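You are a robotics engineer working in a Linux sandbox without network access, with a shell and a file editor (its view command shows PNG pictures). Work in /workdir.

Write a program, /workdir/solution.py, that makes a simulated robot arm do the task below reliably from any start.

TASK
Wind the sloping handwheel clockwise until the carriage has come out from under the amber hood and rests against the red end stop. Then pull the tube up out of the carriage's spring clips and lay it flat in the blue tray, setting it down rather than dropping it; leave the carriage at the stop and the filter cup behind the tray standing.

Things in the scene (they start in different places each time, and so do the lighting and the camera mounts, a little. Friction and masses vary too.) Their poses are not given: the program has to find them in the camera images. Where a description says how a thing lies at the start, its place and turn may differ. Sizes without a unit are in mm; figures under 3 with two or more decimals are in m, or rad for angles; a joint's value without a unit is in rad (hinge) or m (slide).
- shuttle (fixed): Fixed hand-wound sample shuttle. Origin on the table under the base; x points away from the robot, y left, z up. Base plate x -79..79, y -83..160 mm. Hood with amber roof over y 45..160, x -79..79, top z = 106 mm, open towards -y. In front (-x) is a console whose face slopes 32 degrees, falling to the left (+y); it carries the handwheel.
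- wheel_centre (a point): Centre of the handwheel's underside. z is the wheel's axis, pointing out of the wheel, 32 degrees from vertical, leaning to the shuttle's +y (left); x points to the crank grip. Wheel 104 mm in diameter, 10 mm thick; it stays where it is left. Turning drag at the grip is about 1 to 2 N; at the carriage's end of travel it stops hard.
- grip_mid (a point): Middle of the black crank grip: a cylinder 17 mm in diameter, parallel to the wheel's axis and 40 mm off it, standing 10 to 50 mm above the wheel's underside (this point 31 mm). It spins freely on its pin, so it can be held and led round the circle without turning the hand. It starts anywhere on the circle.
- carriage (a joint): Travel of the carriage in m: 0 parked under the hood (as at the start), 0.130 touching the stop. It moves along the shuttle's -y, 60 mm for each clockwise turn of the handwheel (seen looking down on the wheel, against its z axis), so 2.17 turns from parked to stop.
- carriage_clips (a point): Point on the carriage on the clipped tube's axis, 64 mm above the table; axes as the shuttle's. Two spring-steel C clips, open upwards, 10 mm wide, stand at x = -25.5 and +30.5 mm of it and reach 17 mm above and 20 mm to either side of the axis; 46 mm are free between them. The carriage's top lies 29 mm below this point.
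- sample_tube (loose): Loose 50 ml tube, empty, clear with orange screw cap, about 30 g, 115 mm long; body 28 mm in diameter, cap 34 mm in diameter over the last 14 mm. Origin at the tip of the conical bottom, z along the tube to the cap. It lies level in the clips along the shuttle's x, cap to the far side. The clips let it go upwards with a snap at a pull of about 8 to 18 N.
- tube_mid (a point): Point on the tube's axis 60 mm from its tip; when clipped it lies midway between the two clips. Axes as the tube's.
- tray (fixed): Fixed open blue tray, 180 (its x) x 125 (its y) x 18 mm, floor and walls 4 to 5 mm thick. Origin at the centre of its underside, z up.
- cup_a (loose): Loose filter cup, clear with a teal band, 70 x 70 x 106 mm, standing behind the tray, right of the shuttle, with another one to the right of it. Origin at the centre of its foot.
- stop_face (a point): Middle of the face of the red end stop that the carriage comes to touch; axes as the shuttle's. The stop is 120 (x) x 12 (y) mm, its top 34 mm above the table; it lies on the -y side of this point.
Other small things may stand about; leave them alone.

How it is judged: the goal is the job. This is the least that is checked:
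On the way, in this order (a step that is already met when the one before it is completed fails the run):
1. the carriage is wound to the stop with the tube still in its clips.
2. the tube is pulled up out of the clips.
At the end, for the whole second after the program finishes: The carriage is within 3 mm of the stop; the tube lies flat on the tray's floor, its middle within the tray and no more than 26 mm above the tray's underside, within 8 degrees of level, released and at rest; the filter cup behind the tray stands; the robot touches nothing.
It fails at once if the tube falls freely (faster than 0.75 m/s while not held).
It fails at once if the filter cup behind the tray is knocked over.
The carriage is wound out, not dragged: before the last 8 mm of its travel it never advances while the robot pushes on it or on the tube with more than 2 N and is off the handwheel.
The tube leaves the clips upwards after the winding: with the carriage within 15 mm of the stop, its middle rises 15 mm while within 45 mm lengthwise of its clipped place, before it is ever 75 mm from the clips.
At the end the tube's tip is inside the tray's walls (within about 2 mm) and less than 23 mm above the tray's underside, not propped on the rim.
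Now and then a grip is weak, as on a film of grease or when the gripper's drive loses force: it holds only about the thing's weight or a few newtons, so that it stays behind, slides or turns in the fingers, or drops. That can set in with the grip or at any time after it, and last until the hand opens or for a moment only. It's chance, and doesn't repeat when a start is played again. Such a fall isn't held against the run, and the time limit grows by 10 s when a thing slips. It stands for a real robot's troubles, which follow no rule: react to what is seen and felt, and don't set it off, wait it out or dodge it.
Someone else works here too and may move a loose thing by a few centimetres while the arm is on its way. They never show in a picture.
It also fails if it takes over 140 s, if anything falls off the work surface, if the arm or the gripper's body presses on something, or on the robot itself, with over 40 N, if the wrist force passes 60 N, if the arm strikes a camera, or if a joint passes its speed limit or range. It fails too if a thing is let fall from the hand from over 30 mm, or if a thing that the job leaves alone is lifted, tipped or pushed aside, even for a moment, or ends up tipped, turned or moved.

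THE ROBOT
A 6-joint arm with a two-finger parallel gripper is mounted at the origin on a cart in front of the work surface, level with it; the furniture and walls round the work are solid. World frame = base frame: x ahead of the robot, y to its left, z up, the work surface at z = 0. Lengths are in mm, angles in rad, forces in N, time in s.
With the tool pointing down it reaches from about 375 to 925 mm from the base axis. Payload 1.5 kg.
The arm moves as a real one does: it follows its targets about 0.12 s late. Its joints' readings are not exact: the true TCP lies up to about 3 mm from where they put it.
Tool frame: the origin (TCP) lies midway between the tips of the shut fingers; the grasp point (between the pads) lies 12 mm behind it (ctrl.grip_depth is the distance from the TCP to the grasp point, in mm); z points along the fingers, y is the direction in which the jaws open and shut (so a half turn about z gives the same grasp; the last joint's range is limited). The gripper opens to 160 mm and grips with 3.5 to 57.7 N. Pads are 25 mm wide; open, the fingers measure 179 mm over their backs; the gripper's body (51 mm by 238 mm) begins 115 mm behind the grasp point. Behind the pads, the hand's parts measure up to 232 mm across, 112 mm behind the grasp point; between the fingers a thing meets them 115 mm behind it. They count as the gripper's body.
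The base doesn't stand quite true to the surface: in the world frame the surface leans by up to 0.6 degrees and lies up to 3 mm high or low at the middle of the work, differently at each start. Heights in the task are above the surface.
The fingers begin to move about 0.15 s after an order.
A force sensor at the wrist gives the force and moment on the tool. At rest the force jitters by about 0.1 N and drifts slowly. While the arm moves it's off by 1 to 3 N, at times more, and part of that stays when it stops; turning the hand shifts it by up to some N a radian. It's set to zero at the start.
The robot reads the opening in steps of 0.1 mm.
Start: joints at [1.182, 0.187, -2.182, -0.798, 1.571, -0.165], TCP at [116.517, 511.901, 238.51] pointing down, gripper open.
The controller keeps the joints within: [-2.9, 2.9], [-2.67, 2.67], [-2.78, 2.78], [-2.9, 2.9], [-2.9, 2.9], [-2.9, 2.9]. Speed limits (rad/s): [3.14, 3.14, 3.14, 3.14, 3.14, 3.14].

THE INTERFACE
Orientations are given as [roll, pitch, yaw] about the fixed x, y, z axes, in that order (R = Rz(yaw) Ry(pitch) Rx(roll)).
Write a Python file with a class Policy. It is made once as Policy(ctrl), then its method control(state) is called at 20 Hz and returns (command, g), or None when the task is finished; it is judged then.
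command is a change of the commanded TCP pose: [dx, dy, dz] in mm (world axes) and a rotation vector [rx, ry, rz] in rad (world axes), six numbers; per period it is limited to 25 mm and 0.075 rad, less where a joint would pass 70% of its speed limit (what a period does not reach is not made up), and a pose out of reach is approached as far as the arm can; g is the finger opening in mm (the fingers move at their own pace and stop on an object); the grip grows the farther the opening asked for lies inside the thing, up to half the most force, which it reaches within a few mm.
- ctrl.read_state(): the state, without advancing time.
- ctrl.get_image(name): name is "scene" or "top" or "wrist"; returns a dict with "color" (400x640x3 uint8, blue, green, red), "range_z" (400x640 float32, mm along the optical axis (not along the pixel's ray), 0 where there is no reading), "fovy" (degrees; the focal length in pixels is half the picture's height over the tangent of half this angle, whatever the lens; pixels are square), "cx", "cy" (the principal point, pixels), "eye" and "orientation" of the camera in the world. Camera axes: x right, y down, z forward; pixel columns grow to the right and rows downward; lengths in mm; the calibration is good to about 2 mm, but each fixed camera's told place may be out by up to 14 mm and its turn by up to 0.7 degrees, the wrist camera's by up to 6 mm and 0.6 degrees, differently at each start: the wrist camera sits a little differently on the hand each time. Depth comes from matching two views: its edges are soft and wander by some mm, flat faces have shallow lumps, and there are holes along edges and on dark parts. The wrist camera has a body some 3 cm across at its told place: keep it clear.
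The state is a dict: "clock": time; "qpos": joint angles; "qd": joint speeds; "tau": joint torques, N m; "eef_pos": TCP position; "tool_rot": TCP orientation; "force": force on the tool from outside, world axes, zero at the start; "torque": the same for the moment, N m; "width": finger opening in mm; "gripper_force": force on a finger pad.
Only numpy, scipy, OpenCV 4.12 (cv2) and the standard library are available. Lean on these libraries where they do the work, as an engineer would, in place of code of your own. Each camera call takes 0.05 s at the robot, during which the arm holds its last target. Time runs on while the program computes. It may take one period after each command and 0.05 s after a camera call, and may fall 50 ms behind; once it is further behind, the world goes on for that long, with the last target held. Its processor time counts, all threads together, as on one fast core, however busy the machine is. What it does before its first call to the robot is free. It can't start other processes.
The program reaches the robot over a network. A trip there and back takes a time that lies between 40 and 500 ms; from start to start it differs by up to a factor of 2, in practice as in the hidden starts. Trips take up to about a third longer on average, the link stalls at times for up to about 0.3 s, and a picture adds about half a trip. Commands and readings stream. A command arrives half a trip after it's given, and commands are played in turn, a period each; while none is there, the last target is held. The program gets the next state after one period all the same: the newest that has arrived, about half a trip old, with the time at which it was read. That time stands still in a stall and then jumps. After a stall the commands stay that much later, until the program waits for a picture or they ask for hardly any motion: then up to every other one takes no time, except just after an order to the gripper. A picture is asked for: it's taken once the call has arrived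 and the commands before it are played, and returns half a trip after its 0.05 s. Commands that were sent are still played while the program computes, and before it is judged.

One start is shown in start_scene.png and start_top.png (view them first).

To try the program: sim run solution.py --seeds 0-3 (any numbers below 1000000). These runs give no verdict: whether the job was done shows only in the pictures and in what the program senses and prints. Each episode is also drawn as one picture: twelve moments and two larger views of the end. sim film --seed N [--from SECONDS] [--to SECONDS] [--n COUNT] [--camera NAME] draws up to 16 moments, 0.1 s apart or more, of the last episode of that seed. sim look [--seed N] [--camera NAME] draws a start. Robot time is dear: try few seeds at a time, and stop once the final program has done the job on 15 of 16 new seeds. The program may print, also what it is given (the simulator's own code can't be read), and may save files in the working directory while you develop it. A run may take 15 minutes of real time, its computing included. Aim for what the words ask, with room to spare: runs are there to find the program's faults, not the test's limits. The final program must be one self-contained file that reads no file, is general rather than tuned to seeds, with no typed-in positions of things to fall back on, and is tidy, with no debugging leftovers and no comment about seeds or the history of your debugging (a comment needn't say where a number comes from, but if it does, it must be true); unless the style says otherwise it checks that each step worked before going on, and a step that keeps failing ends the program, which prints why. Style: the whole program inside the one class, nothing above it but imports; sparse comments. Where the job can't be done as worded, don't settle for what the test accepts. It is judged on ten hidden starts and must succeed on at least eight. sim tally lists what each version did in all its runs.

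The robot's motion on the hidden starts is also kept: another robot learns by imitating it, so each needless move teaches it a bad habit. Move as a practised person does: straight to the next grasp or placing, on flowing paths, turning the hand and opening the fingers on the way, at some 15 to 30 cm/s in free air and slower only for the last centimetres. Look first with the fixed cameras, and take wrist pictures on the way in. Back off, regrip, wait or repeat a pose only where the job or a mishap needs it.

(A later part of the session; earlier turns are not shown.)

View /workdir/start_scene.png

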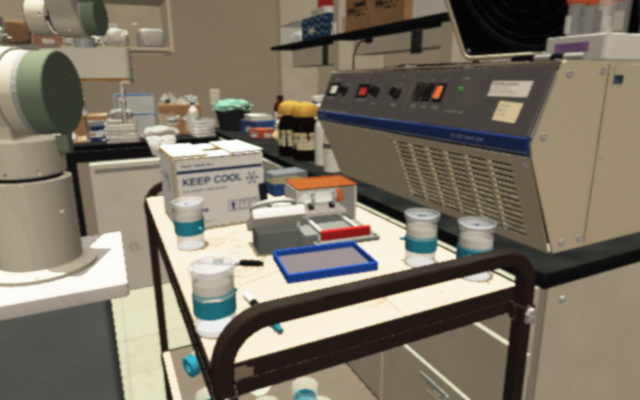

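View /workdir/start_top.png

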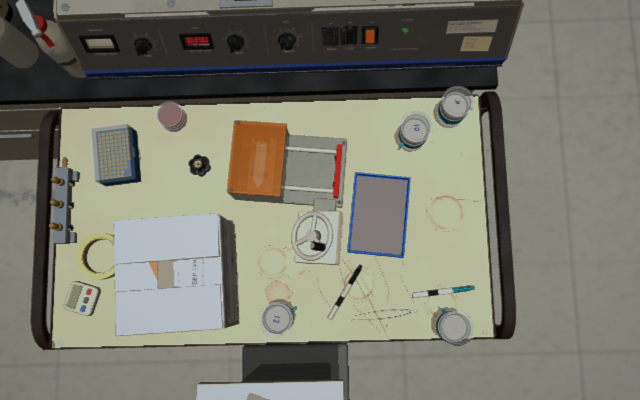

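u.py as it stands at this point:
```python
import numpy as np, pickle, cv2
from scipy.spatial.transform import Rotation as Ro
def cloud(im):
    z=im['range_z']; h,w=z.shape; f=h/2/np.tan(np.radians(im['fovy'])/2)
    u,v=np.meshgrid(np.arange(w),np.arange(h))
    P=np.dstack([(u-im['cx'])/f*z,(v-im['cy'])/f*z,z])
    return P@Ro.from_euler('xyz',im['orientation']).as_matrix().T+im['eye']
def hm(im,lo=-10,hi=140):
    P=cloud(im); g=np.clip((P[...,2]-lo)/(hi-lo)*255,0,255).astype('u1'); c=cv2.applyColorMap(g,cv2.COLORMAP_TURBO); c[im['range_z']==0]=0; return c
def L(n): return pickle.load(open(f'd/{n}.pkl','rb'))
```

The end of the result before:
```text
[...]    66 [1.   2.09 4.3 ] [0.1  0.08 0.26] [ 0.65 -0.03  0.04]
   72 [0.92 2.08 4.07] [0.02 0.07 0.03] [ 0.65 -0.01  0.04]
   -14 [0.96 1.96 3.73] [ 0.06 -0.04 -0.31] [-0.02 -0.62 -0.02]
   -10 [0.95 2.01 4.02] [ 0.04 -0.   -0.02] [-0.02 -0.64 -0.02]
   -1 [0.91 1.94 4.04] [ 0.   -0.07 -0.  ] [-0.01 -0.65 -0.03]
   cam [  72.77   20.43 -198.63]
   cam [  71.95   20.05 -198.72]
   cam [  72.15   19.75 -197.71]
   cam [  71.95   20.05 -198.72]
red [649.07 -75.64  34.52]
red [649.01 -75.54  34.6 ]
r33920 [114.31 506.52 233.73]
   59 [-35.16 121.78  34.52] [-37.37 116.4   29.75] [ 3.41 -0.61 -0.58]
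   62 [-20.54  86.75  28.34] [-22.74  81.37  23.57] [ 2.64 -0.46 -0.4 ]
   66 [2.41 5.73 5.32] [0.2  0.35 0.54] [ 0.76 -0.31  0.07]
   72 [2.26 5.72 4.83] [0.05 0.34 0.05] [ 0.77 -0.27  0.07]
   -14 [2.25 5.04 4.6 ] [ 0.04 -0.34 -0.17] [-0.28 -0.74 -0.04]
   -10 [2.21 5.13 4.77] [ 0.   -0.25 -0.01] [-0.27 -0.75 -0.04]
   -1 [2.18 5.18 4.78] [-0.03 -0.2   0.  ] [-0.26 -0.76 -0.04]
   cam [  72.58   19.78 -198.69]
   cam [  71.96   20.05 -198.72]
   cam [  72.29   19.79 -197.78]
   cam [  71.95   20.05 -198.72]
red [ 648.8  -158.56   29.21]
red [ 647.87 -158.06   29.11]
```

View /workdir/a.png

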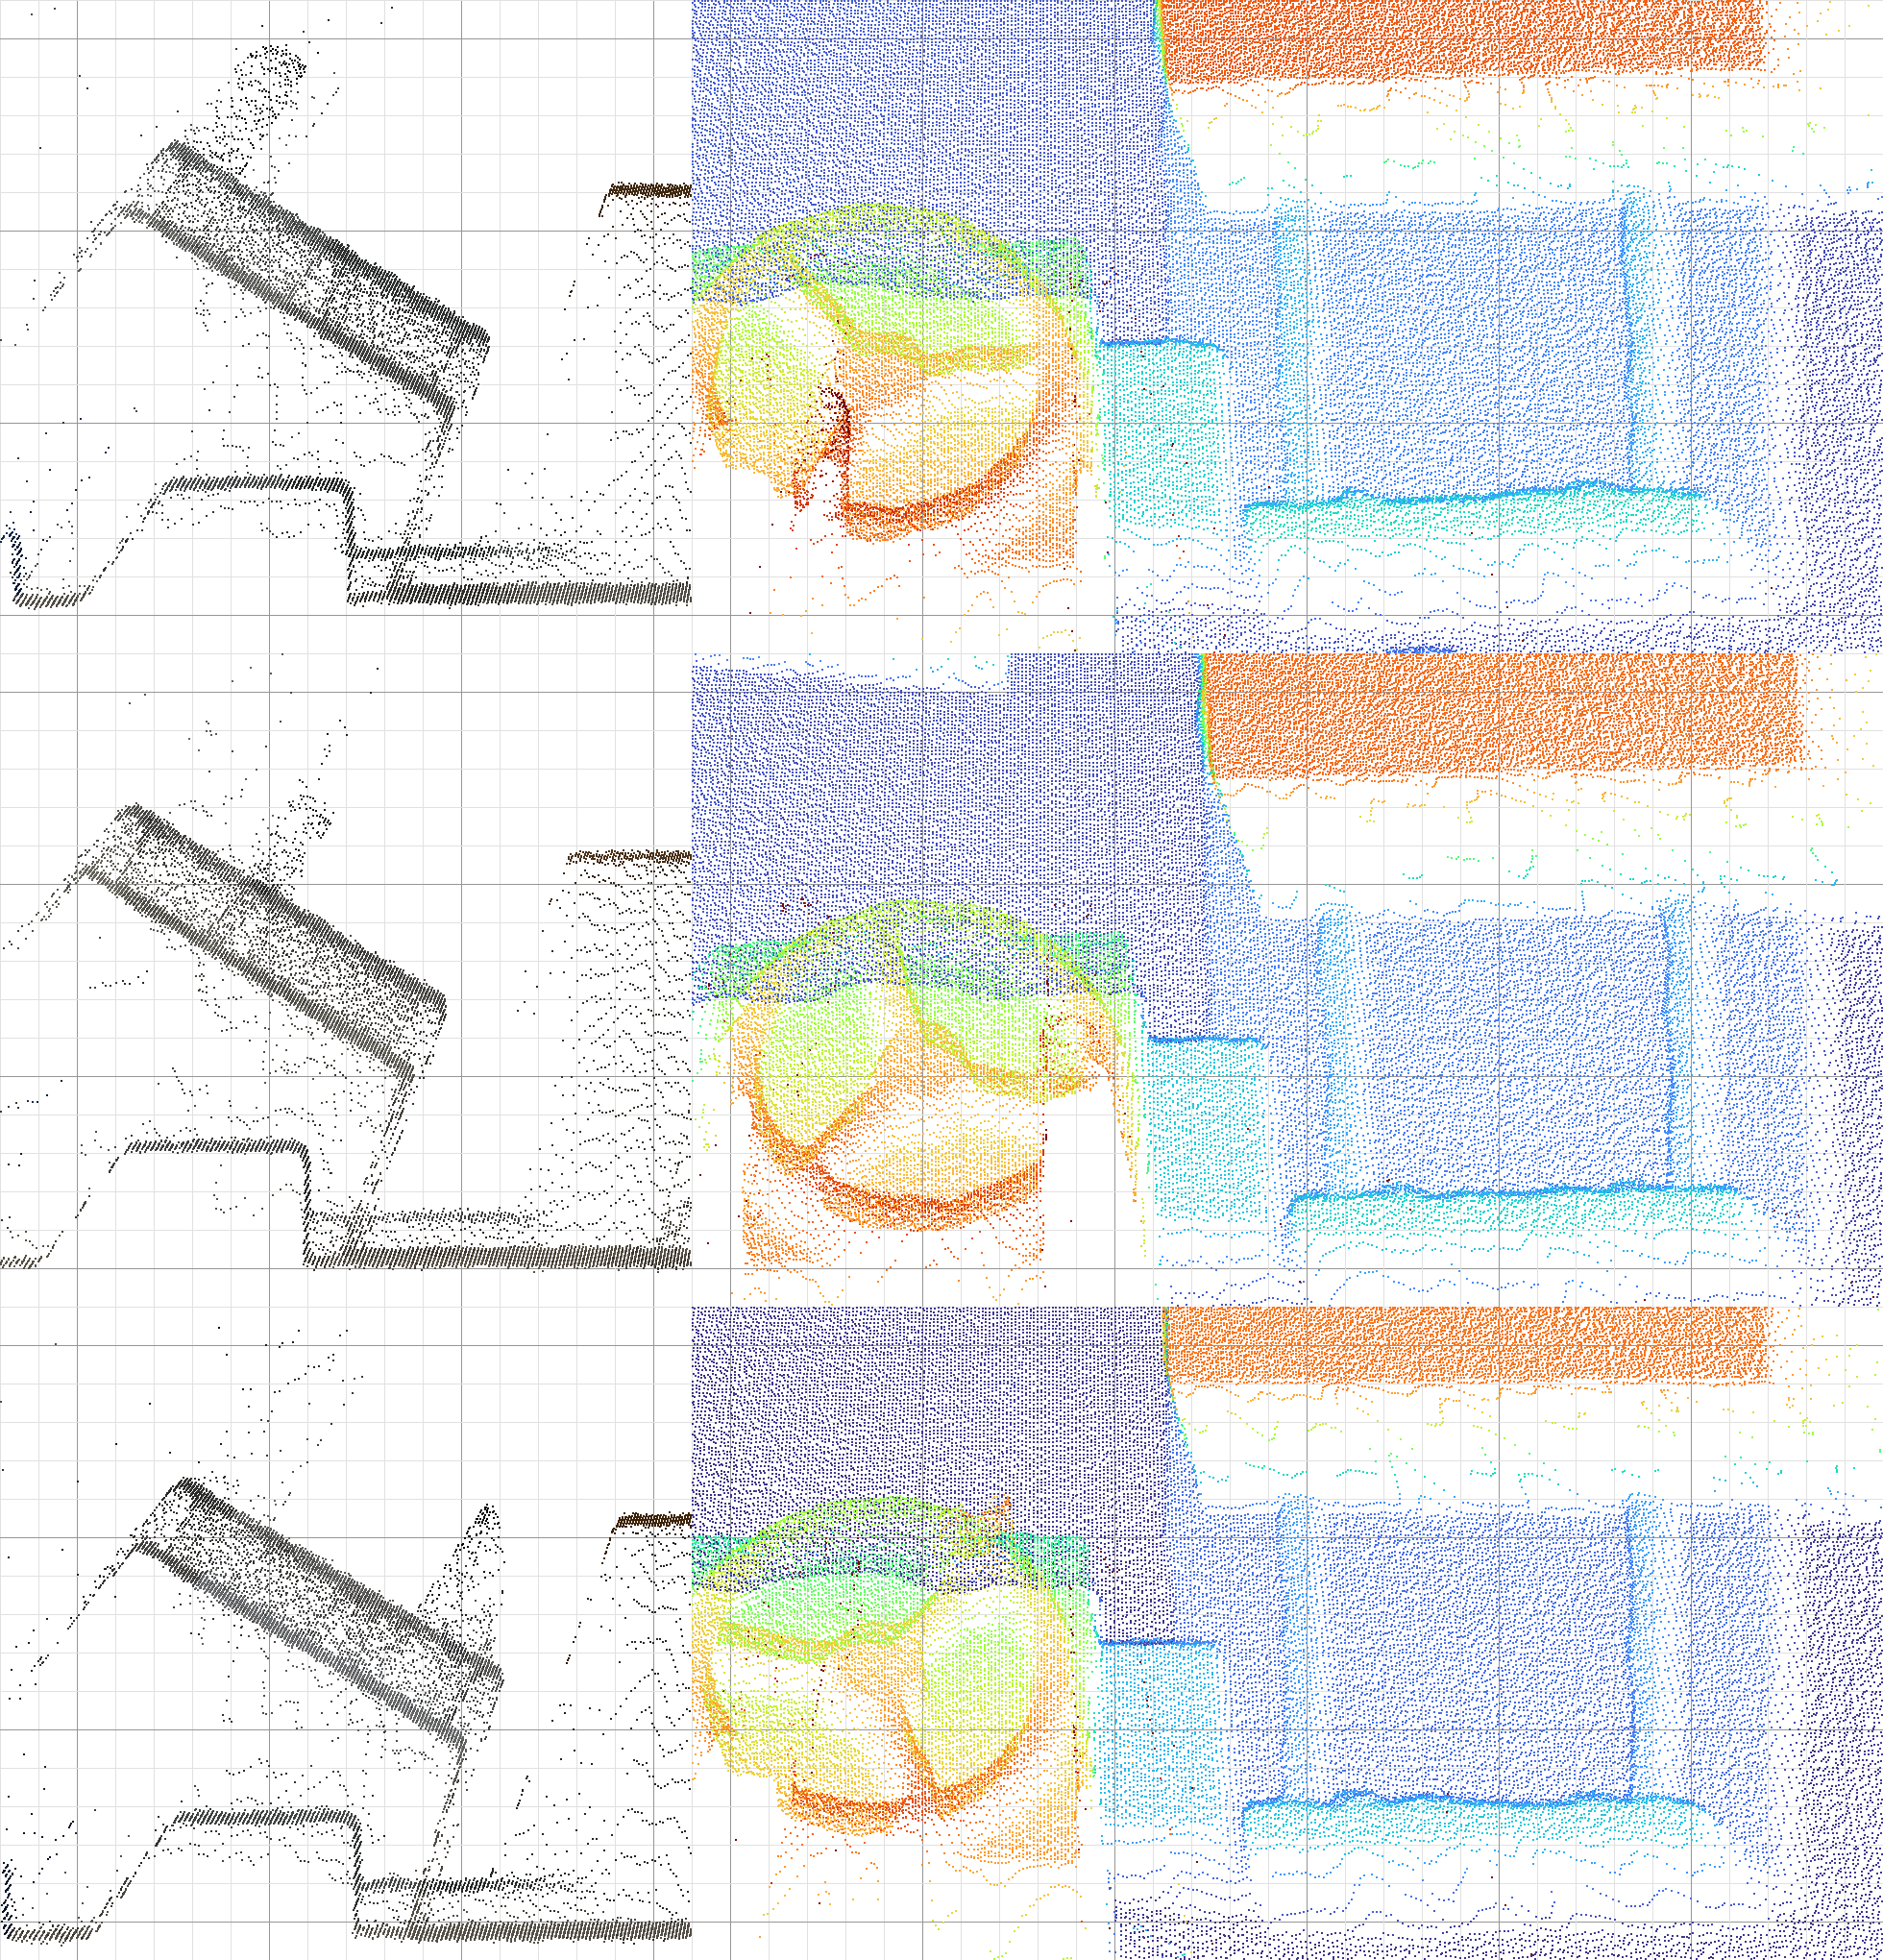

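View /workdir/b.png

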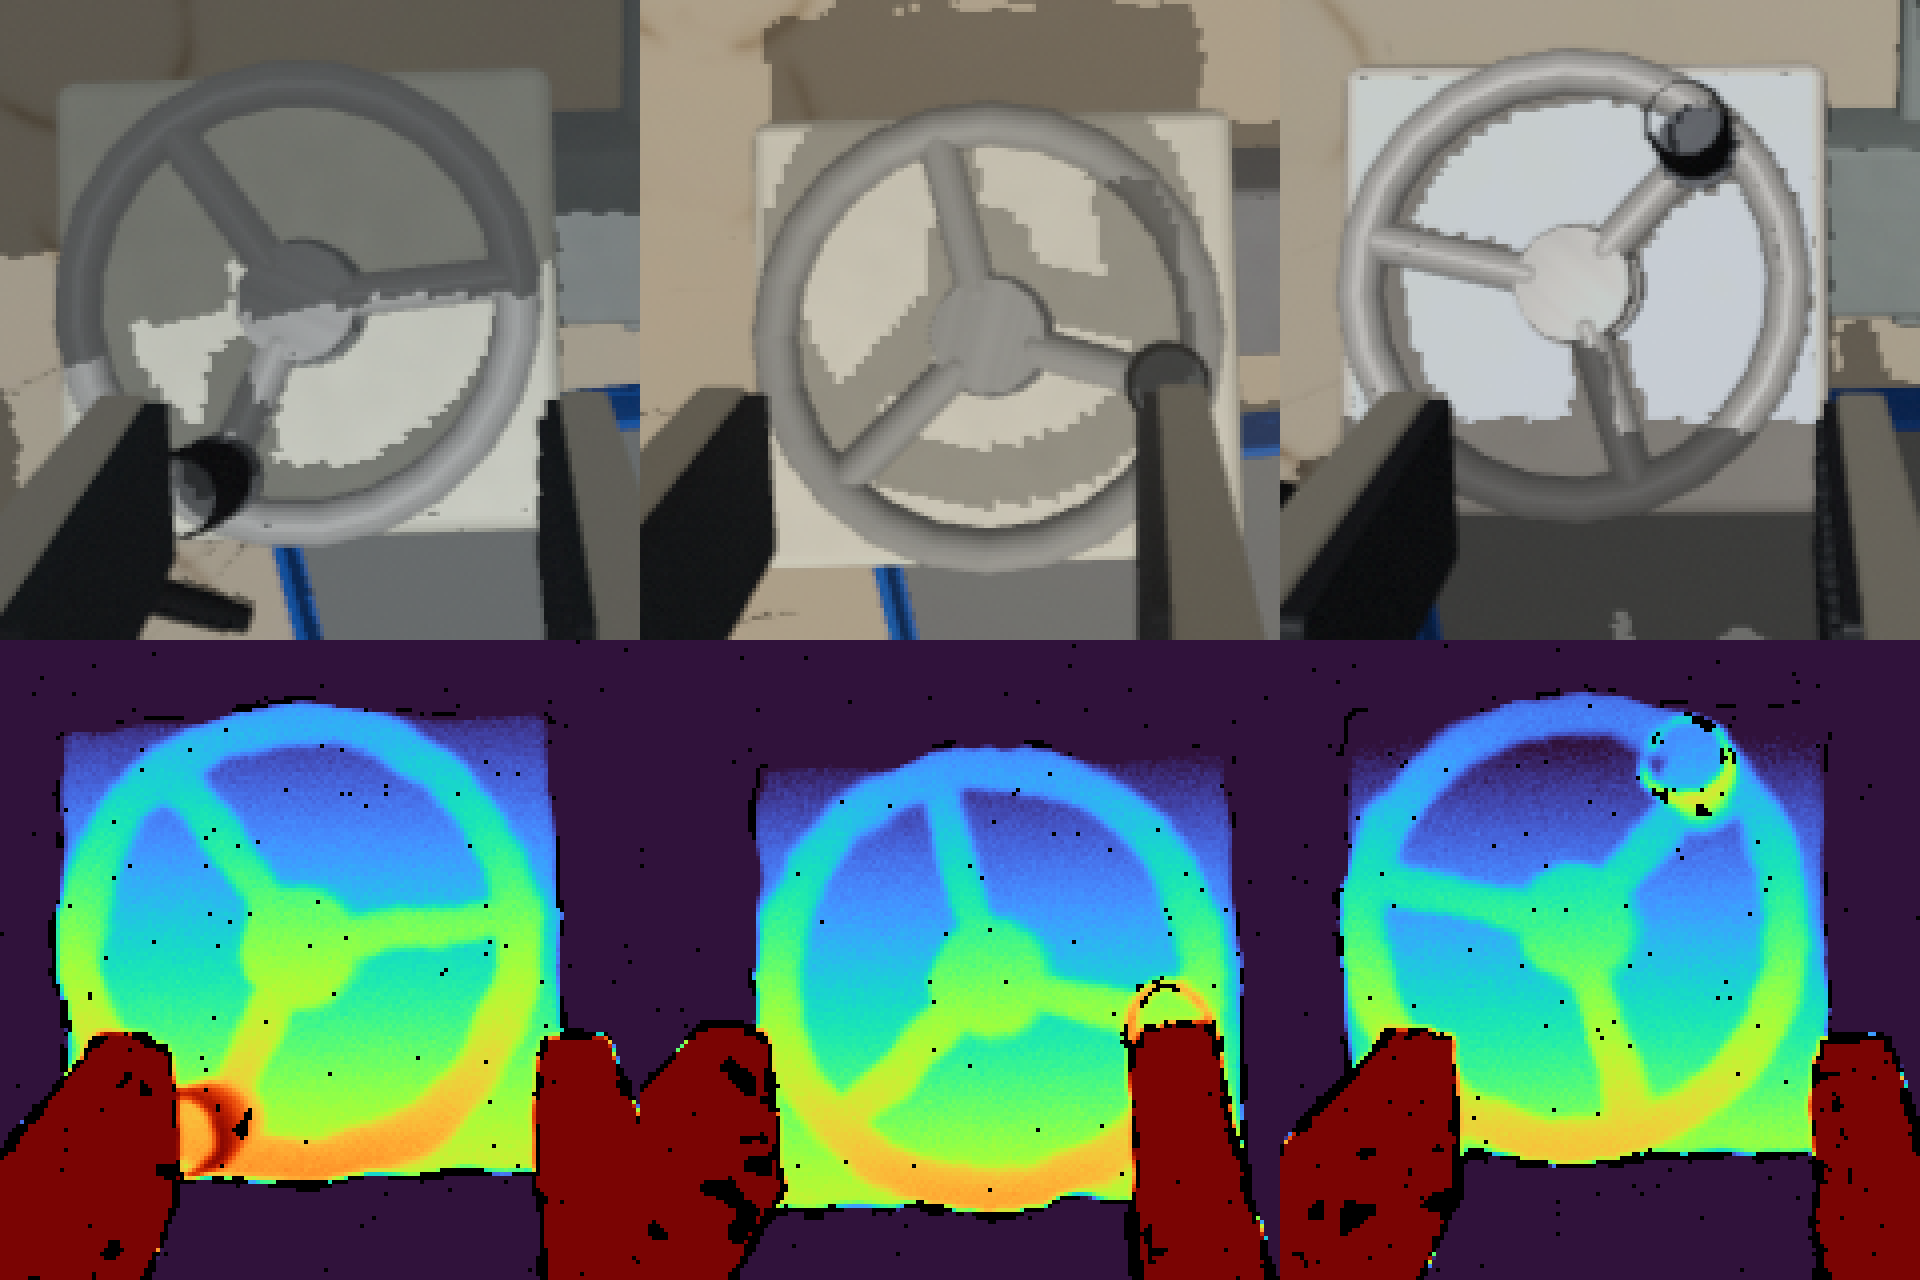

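```bash
cd /workdir; cat > head.txt <<'E'
from types import SimpleNamespace

import cv2
import numpy as np
from scipy.interpolate import BSpline
from scipy.optimize import least_squares
from scipy.spatial.transform import Rotation


class Policy:
    """Winds the shuttle's carriage to its stop, then moves the tube from the clips to the tray."""

    DT = 0.05
    UP = np.array([0.0, 0.0, 1.0])
    START_TCP = (116.517, 511.901, 238.51)
    START_RPY = (np.pi, 0.0, 1.347)
    SLOPE = np.radians(32)
    CRANK_RADIUS = 40.0
    FULL_WIND = 2 * np.pi * 130 / 60

    class Failed(Exception):
        pass

    def __init__(self, ctrl):
        self.ctrl = ctrl
        self.state = ctrl.read_state()
        self.pos = np.array(self.START_TCP)
        self.rot = Rotation.from_euler("xyz", self.START_RPY)
        self.opening = 160.0
        self.mount = (Rotation.identity(), np.zeros(3), 1.0)
        self.script = self.job()

    def control(self, state):
        self.state = state
        try:
            return next(self.script, None)
        except self.Failed as why:
            print("Stopped:", why)
            return None

E
cat > vis.txt <<'E'
    # Vision

    def look(self, name):
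        image = self.ctrl.get_image(name)
        self.state = self.ctrl.read_state()
        rot, eye = Rotation.from_euler("xyz", image["orientation"]), np.array(image["eye"], float)
        depth = image["range_z"]
        if name == "wrist":
            turn, shift, scale = self.mount
            rot, eye, depth = rot * turn, eye + rot.apply(shift), depth * scale
        rows, cols = depth.shape
        focal = rows / 2 / np.tan(np.radians(image["fovy"]) / 2)
        u, v = np.meshgrid(np.arange(cols) - image["cx"], np.arange(rows) - image["cy"])
        rays = np.dstack([u / focal, v / focal, np.ones_like(u)]) @ rot.as_matrix().T
        hand = cv2.dilate(((depth > 0) & (depth < 218)).astype(np.uint8), np.ones((9, 9))) > 0
        return SimpleNamespace(
            eye=eye, rot=rot, rays=rays, points=eye + rays * depth[..., None], depth=depth, hand=hand,
            valid=(depth > 0) & ~hand, hsv=cv2.cvtColor(image["color"], cv2.COLOR_BGR2HSV))

    @staticmethod
    def box_distance(points, low, high):
        outside = np.maximum(np.subtract(low, points), np.subtract(points, high))
        return np.linalg.norm(np.maximum(outside, 0), axis=1) + np.minimum(outside.max(axis=1), 0)

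    @staticmethod
    def thin(points, count):
        return points[::max(1, len(points) // count)]

    def calibrate_wrist(self):
        """Finds how the wrist camera really sits by fitting the open fingers in its depth picture."""
        view = self.look("wrist")
        tool = Rotation.from_euler("xyz", self.state["tool_rot"])
        half = self.state["width"] / 2
        eye = tool.inv().apply(view.eye - self.state["eef_pos"])
        seen = tool.inv().apply(view.points[view.depth > 0] - self.state["eef_pos"])
        seen = seen[(abs(seen[:, 0]) < 22) & (abs(abs(seen[:, 1]) - half - 4) < 14) & (abs(seen[:, 2] + 60) < 45)]
        if len(seen) < 2000:
            raise self.Failed("the wrist camera does not see the fingers")
        seen = self.thin(seen, 2000) - eye

        def misfit(x):
            p = Rotation.from_rotvec(x[3:6] / 100).apply(seen) * (1 + x[6] / 100) + eye + x[:3]
            p = np.c_[p[:, 0] - 0.005 * (p[:, 2] + 50), abs(p[:, 1]) - half, p[:, 2]]
            pad = self.box_distance(p, (-12, 0, -67), (12, 5, 0))
            finger = self.box_distance(p, (-12, 2.7, -130), (12, 9.5, 0))
            return np.r_[np.minimum(pad, finger), 0.5 * x[3:]]

        x = np.zeros(7)
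        for scale in (2.0, 0.4):
            x = least_squares(misfit, x, loss="cauchy", f_scale=scale, xtol=1e-3).x
        to_camera = view.rot.inv() * tool
        self.mount = (Rotation.from_rotvec(to_camera.apply(x[3:6] / 100)), to_camera.apply(x[:3]), 1 + x[6] / 100)

    def find_table(self, view):
        """Adds the table's plane, and each pixel's height over it, to a view."""
        p = view.points[view.valid]
        p = self.thin(p[(abs(p[:, 2]) < 25) & (p[:, 0] > 250)], 4000)
        if len(p) < 500:
            raise self.Failed("the table is not in view")
        counts, edges = np.histogram(p[:, 2], bins=25, range=(-25, 25))
        plane = np.array([0, 0, edges[np.argmax(counts > 0.5 * counts.max())] + 2])
        xy1 = np.c_[p[:, :2], np.ones(len(p))]
        for band in (7, 5, 4, 3, 2.5):
            on = abs(xy1 @ plane - p[:, 2]) < band
            plane = np.linalg.lstsq(xy1[on], p[on, 2], rcond=None)[0]
        view.plane = plane
        view.up = np.r_[-plane[:2], 1] / np.linalg.norm(np.r_[plane[:2], 1])
        view.height = view.points @ view.up - plane[2]

    @staticmethod
    def at_height(view, mask, height):
        """Where the rays of the masked pixels meet the level that lies `height` above the table."""
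        rays = view.rays[mask]
        return view.eye + rays * ((height + view.plane[2] - view.eye @ view.up) / (rays @ view.up))[:, None]

    @staticmethod
    def coloured(view, hue, spread, saturation):
        off = abs((view.hsv[..., 0].astype(int) - hue + 90) % 180 - 90)
        return (off <= spread) & (view.hsv[..., 1] >= saturation) & (view.hsv[..., 2] > 25)

    @staticmethod
    def blobs(mask, least):
        """Connected parts of a mask, largest first."""
        closed = cv2.morphologyEx(mask.astype(np.uint8), cv2.MORPH_CLOSE, np.ones((3, 3)))
        _, labels, stats, _ = cv2.connectedComponentsWithStats(closed)
        areas = stats[1:, cv2.CC_STAT_AREA]
        return [labels == k + 1 for k in np.argsort(-areas)[:8] if areas[k] >= least]

    def find_rectangle(self, view, mask, height, size, slack, what):
        """Centre and long direction of the level rectangle of this size among the blobs of a mask."""
        for blob in self.blobs(mask, 80):
            p = self.at_height(view, blob, height)
            corners = cv2.boxPoints(cv2.minAreaRect(p[:, :2].astype(np.float32))).astype(float)
            short, long = sorted([corners[1] - corners[0], corners[2] - corners[1]], key=np.linalg.norm)
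            if np.allclose([np.linalg.norm(long), np.linalg.norm(short)], size, atol=slack):
                centre = corners.mean(axis=0)
                long *= np.sign(long[0])
                return np.r_[centre, view.plane @ np.r_[centre, 1] + height], np.arctan2(long[1], long[0])
        raise self.Failed(f"cannot find the {what}")

    def find_stop(self, view):
        red = self.coloured(view, 1, 5, 140) & view.valid & (abs(view.height - 28) < 25)
        return self.find_rectangle(view, red, 34, (120, 16), 14, "red stop")

    def find_tray(self, view):
        blue = self.coloured(view, 110, 10, 110) & view.valid & (abs(view.height - 10) < 20)
        return self.find_rectangle(view, blue, 16, (180, 125), 14, "blue tray")

    def wheel_frame(self, yaw, up):
        level = Rotation.align_vectors([up], [self.UP])[0]
        return level * Rotation.from_euler("ZX", [yaw, -self.SLOPE])

    def fit_wheel(self, view, frame, guess):
        """Centre of the wheel's underside, and the angle of one of its three spokes."""
        p = frame.inv().apply(view.points[view.valid] - guess)
        p = p[(np.hypot(p[:, 0], p[:, 1]) < 85) & (abs(p[:, 2]) < 40)]
        if len(p) < 800:
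            raise self.Failed("cannot find the handwheel")
        top = np.percentile(p[np.hypot(p[:, 0], p[:, 1]) < 55, 2], 85)
        upper = self.thin(p[(p[:, 2] > top - 6) & (p[:, 2] < top + 4)], 1200)

        def off_wheel(x):
            q = upper[:, :2] - x[:2]
            r = np.hypot(*q.T)
            turn = (np.arctan2(q[:, 1], q[:, 0]) - x[2] + np.pi / 3) % (2 * np.pi / 3) - np.pi / 3
            spoke = np.hypot(r * np.sin(turn), np.maximum(r - 47, 0))
            return np.minimum(abs(r - 47), np.where(r < 14, 2.0, spoke))

        centre = (np.percentile(upper[:, :2], 2, axis=0) + np.percentile(upper[:, :2], 98, axis=0)) / 2
        starts = [np.r_[centre, a] for a in np.radians(np.arange(0, 120, 8))]
        x = min(starts, key=lambda x: np.minimum(off_wheel(x), 8).sum())
        x = least_squares(off_wheel, x, loss="cauchy", f_scale=5, x_scale=(1, 1, 0.03), xtol=1e-4).x
        crest = off_wheel(x) < 2.5
        if crest.mean() < 0.35:
            raise self.Failed("the handwheel does not look as it should")
        self.dbg=crest.mean()
        return guess + frame.apply([x[0], x[1], np.median(upper[crest, 2]) - 9.5]), x[2]

    def crank_point(self, centre, frame, angle, height, radius=CRANK_RADIUS):
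        return centre + frame.apply([radius * np.cos(angle), radius * np.sin(angle), height])

    def crank_darkness(self, view, centre, frame, angle):
        """Mean brightness of the pixels that would show the crank grip at this angle."""
        sight = view.rays[view.near] / np.linalg.norm(view.rays[view.near], axis=1)[:, None]
        target = self.crank_point(centre, frame, angle, 28) - view.eye
        on = np.linalg.norm(np.cross(sight, target), axis=1) < 8
        return view.hsv[view.near][on, 2].mean()

    def survey(self):
        """Rough places of the shuttle, its crank and the tray, from the top camera."""
        view = self.look("top")
        self.find_table(view)
        amber = self.coloured(view, 14, 6, 130) & view.valid & (abs(view.height - 106) < 14)
        roof, _ = self.find_rectangle(view, amber, 106, (158, 115), 16, "amber hood")
        self.stop, _ = self.find_stop(view)
        self.tray, self.tray_yaw = self.find_tray(view)
        self.yaw = np.arctan2(self.stop[0] - roof[0], roof[1] - self.stop[1])
        local = (view.points - self.stop) @ Rotation.from_euler("z", self.yaw).as_matrix()
        console = view.valid & (abs(local[..., 0] + 155) < 75) & (abs(local[..., 1] - 30) < 75)
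        console = self.blobs(console & (abs(view.height - 90) < 45), 800)
        if not console:
            raise self.Failed("cannot find the console")
        view.near = cv2.dilate(console[0].astype(np.uint8), np.ones((21, 21))) > 0
        self.frame = self.wheel_frame(self.yaw, view.up)
        self.wheel, _ = self.fit_wheel(view, self.frame, np.median(view.points[console[0] & view.valid], axis=0))
        angles = np.radians(np.arange(0, 360, 8))
        self.angle = min(angles, key=lambda a: self.crank_darkness(view, self.wheel, self.frame, a))
        for place in (self.stop, self.tray, self.wheel):
            place[2] -= view.plane @ np.r_[place[:2], 1]
        return view

E
cat > off.py <<'E'
from u import *
import time,sys
np.set_printoptions(suppress=True,linewidth=200,precision=2)
class C:
    def __init__(s): s.st=None; s.grip_depth=11.5
    def read_state(s): return s.st
    def get_image(s,n): return s.im
def mk(src):
    ns={}; exec(src,ns); P=ns['Policy']
    if not hasattr(P,'job'): P.job=lambda s:None
    c=C(); return P(c),c
E
cat > g.py <<'E'
from off import *
src=open('head.txt').read()+open('vis.txt').read()
for i in range(6):
    d=L(f'cap{i}'); p,c=mk(src); c.st=d['st']; c.im=d['top']; t=time.process_time(); v=p.survey(); t1=time.process_time(); c.im=d['wrist']; p.calibrate_wrist(); t2=time.process_time()
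    S=Ro.from_euler('z',p.yaw).inv()
    print(i,p.stop,round(np.degrees(p.yaw),1),S.apply(p.wheel-p.stop),round(p.dbg,2),round(np.degrees(p.angle)),S.apply(p.tray-p.stop),round(np.degrees(p.tray_yaw-p.yaw),1),p.mount[0].as_rotvec()*57.3,p.mount[1],round(p.mount[2],4),round(t1-t,2),round(t2-t1,2))
for n in ['r91881','r90368','r33920']:
    g=L(n); p,c=mk(src); _,c.im,_,c.st=g['ims'][0]; p.survey(); _,c.im,_,c.st=g['ims'][1]; p.calibrate_wrist()
    print(n,'top',p.stop,np.degrees(p.yaw),p.wheel,np.degrees(p.angle),p.tray)
    for k in (2,3):
        _,c.im,_,c.st=g['ims'][k]; t=time.process_time(); v=p.look('wrist'); p.find_table(v); s,y=p.find_stop(v); fr=p.wheel_frame(y,v.up); w,a=p.fit_wheel(v,fr,p.wheel+s-p.stop)
        S=(Ro.align_vectors([v.up],[[0,0,1]])[0]*Ro.from_euler('z',y)).inv()
        print('  ',v.plane*[57.3,57.3,1],s,round(np.degrees(y),2),w,round(np.degrees(a),1),S.apply(w-s),round(p.dbg,2),round(time.process_time()-t,2))
E
OMP_NUM_THREADS=1 OPENBLAS_NUM_THREADS=1 python3 g.py
```

```text
0 [643.08 -58.47  34.  ] 9.6 [-153.22   35.89   46.42] 0.59 344 [-109.   -104.94  -18.  ] 5.0 [ 0.62 -0.27  0.15] [ 4.38 -1.31  1.34] 1.0044 0.32 0.21
1 [ 649.35 -267.07   34.  ] 2.3 [-153.69   37.74   46.78] 0.58 168 [-128.06 -101.55  -18.  ] -2.2 [0.79 0.05 0.05] [-0.7   1.2   3.66] 0.9994 0.24 0.14
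2 [ 654.88 -154.28   34.  ] -9.5 [-153.08   38.47   45.65] 0.57 48 [-134.28 -106.12  -18.  ] 1.1 [ 0.57 -0.48 -0.42] [-0.32 -2.92 -1.04] 0.995 0.21 0.13
3 [ 614.8  -127.88   34.  ] -11.8 [-152.34   38.68   46.15] 0.55 240 [ -87.73 -103.63  -18.  ] 5.6 [0.57 0.21 0.25] [-2.67 -2.48  1.87] 1.0 0.21 0.12
4 [ 637.21 -223.3    34.  ] -11.0 [-153.5    34.95   47.52] 0.57 312 [-124.87 -102.35  -18.  ] 7.3 [ 0.62 -0.18  0.33] [ 0.17  3.66 -3.28] 1.0013 0.21 0.13
5 [ 636.58 -133.83   34.  ] -5.6 [-150.54   38.01   43.98] 0.57 128 [-134.58 -108.77  -18.  ] 3.1 [ 0.55 -0.22 -0.37] [-1.56  5.83 -0.38] 0.9956 0.21 0.14
r91881 top [ 614.8  -127.88   34.  ] -11.756574688255572 [473.53 -58.97  80.15] 239.99999999999997 [ 507.8  -211.46   16.  ]
   [-0.15  0.98  3.01] [ 608.34 -116.24   33.42] -10.71 [464.64 -55.89  84.25] 4.8 [-152.7    33.41   49.42] 0.67 0.08
   [-0.14  0.96  2.91] [ 607.93 -116.09   33.48] -10.83 [464.45 -55.9   84.29] 4.8 [-152.51   32.96   49.44] 0.67 0.07
r90368 top [643.08 -58.47  34.  ] 9.59463113928121 [486.02 -48.62  80.42] 344.0 [ 553.1  -180.11   16.  ]
   [-0.88  0.46  5.96] [651.13 -72.06  29.42] 10.51 [494.4  -62.73  81.35] 104.1 [-153.08   38.32   49.45] 0.67 0.08
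   [-0.88  0.47  6.01] [651.22 -72.15  29.41] 10.35 [494.37 -62.48  81.27] 104.3 [-153.25   38.25   49.36] 0.66 0.08
r33920 top [ 654.88 -154.28   34.  ] -9.51748026468831 [510.27 -91.03  79.65] 48.00000000000001 [ 504.9  -236.75   16.  ]
   [-0.06  1.19 -0.59] [ 645.02 -145.91   29.74] -9.49 [499.62 -90.5   80.64] 47.7 [-152.77   31.71   49.6 ] 0.66 0.07
   [-0.07  1.18 -0.45] [ 645.22 -146.     29.77] -9.42 [499.66 -90.43  80.62] 48.2 [-152.93   32.01   49.51] 0.67 0.1
```

```bash
cd /workdir; sed -i 's/p\[:, 0\] - 0.005 \*/p[:, 0] + 0.006 */' vis.txt; cat >> g.py <<'E'
        red = p.coloured(v, 1, 5, 140) & v.valid & (abs(v.height - 28) < 25); q=S.apply(p.at_height(v,p.blobs(red,80)[0],34)-w); print('      stop',np.percentile(q,[.3,99.7],0).ravel(), np.median(v.height[p.coloured(v, 14, 6, 130) & v.valid&(v.height>90)]), w@v.up-v.plane[2])
        pp=fr.inv().apply(v.points[v.valid]-w); r=np.hypot(pp[:,0],pp[:,1]); m=(r<42)&(abs(pp[:,2]+9)<2.5); 
        A=np.c_[pp[:,:2],np.ones(len(pp))]; print('      console',np.linalg.lstsq(A[m],pp[m,2])[0]*[57.3,57.3,1],end=' '); m=(abs(r-47)<2)&(abs(pp[:,2]-9.5)<2.5); print('ring',np.linalg.lstsq(A[m],pp[m,2])[0]*[57.3,57.3,1], 'hub',np.median(pp[r<8,2]))
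E
OMP_NUM_THREADS=1 OPENBLAS_NUM_THREADS=1 python3 g.py
```

```text
0 [643.08 -58.47  34.  ] 9.6 [-153.22   35.89   46.42] 0.59 344 [-109.   -104.94  -18.  ] 5.0 [ 0.01 -0.27  0.15] [ 4.38 -3.03  1.72] 1.0044 0.29 0.17
1 [ 649.35 -267.07   34.  ] 2.3 [-153.69   37.74   46.78] 0.58 168 [-128.06 -101.55  -18.  ] -2.2 [0.17 0.05 0.05] [-0.7  -0.51  4.05] 0.9994 0.31 0.15
2 [ 654.88 -154.28   34.  ] -9.5 [-153.08   38.47   45.65] 0.57 48 [-134.28 -106.12  -18.  ] 1.1 [-0.05 -0.48 -0.42] [-0.32 -4.7  -0.54] 0.995 0.26 0.13
3 [ 614.8  -127.88   34.  ] -11.8 [-152.34   38.68   46.15] 0.55 240 [ -87.73 -103.63  -18.  ] 5.6 [-0.05  0.22  0.24] [-2.69 -4.18  2.29] 1.0 0.25 0.13
4 [ 637.21 -223.3    34.  ] -11.0 [-153.5    34.95   47.52] 0.57 312 [-124.87 -102.35  -18.  ] 7.3 [ 0.   -0.18  0.33] [ 0.17  1.87 -2.89] 1.0013 0.26 0.18
5 [ 636.58 -133.83   34.  ] -5.6 [-150.54   38.01   43.98] 0.57 128 [-134.58 -108.77  -18.  ] 3.1 [-0.07 -0.21 -0.37] [-1.58  4.07 -0.02] 0.9956 0.29 0.14
r91881 top [ 614.8  -127.88   34.  ] -11.756574688255572 [473.53 -58.97  80.15] 239.99999999999997 [ 507.8  -211.46   16.  ]
   [-0.27  0.37  4.  ] [ 607.87 -118.47   34.35] -10.7 [464.3  -57.58  84.8 ] 4.7 [-152.68   33.43   49.37] 0.67 0.09
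      stop [ 92.48 -44.5  -49.37 212.16 -22.31 -49.37] 105.91432458838896 83.37094122518518
      console [ 0.09  0.05 -9.69] ring [-0.08 -0.06  9.89] hub 9.089624069100324
   [-0.25  0.37  3.79] [ 607.47 -118.33   34.4 ] -10.83 [464.12 -57.6   84.85] 4.9 [-152.47   33.     49.44] 0.68 0.08
      stop [ 91.91 -44.14 -49.44 212.36 -22.04 -49.44] 105.84503726441706 83.43779882000874
      console [ 0.16 -0.04 -9.67] ring [-0.09 -0.02  9.92] hub 9.124339318606125
r90368 top [643.08 -58.47  34.  ] 9.59463113928121 [486.02 -48.62  80.42] 344.0 [ 553.1  -180.11   16.  ]
   [-0.79 -0.15  5.26] [651.52 -74.42  30.5 ] 10.5 [494.8  -64.52  82.09] 104.5 [-153.     38.28   49.45] 0.67 0.08
      stop [ 94.11 -43.88 -49.45 211.75 -32.69 -49.45] 105.80847868073022 83.44512658202814
      console [ 0.13 -0.02 -9.6 ] ring [ 0.01 -0.01  9.92] hub 9.246351009080769
   [-0.79 -0.15  5.27] [651.63 -74.52  30.48] 10.34 [494.67 -64.27  82.  ] 104.4 [-153.28   38.26   49.38] 0.66 0.09
      stop [ 94.99 -43.86 -49.38 212.08 -32.59 -49.38] 105.82552096832633 83.37910191078174
      console [ 0.22  0.07 -9.69] ring [ 0.13 -0.03  9.87] hub 9.235460766615919
r33920 top [ 654.88 -154.28   34.  ] -9.51748026468831 [510.27 -91.03  79.65] 48.00000000000001 [ 504.9  -236.75   16.  ]
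   [-0.17  0.59  0.04] [ 644.6  -148.27   30.59] -9.5 [499.17 -92.28  81.19] 47.7 [-152.91   31.7    49.59] 0.66 0.09
      stop [ 92.76 -42.5  -49.59 212.63 -20.91 -49.59] 105.80913634478937 83.58605839172995
      console [ 0.24 -0.05 -9.66] ring [0.21 0.05 9.86] hub 9.15555627212958
   [-0.18  0.57  0.13] [ 644.81 -148.36   30.61] -9.43 [499.29 -92.19  81.18] 48.0 [-153.     32.05   49.55] 0.67 0.09
      stop [ 93.   -42.83 -49.54 212.61 -21.27 -49.54] 105.84159884258361 83.54486189300799
      console [ 0.17 -0.06 -9.7 ] ring [0.09 0.12 9.84] hub 9.203175425421893
```

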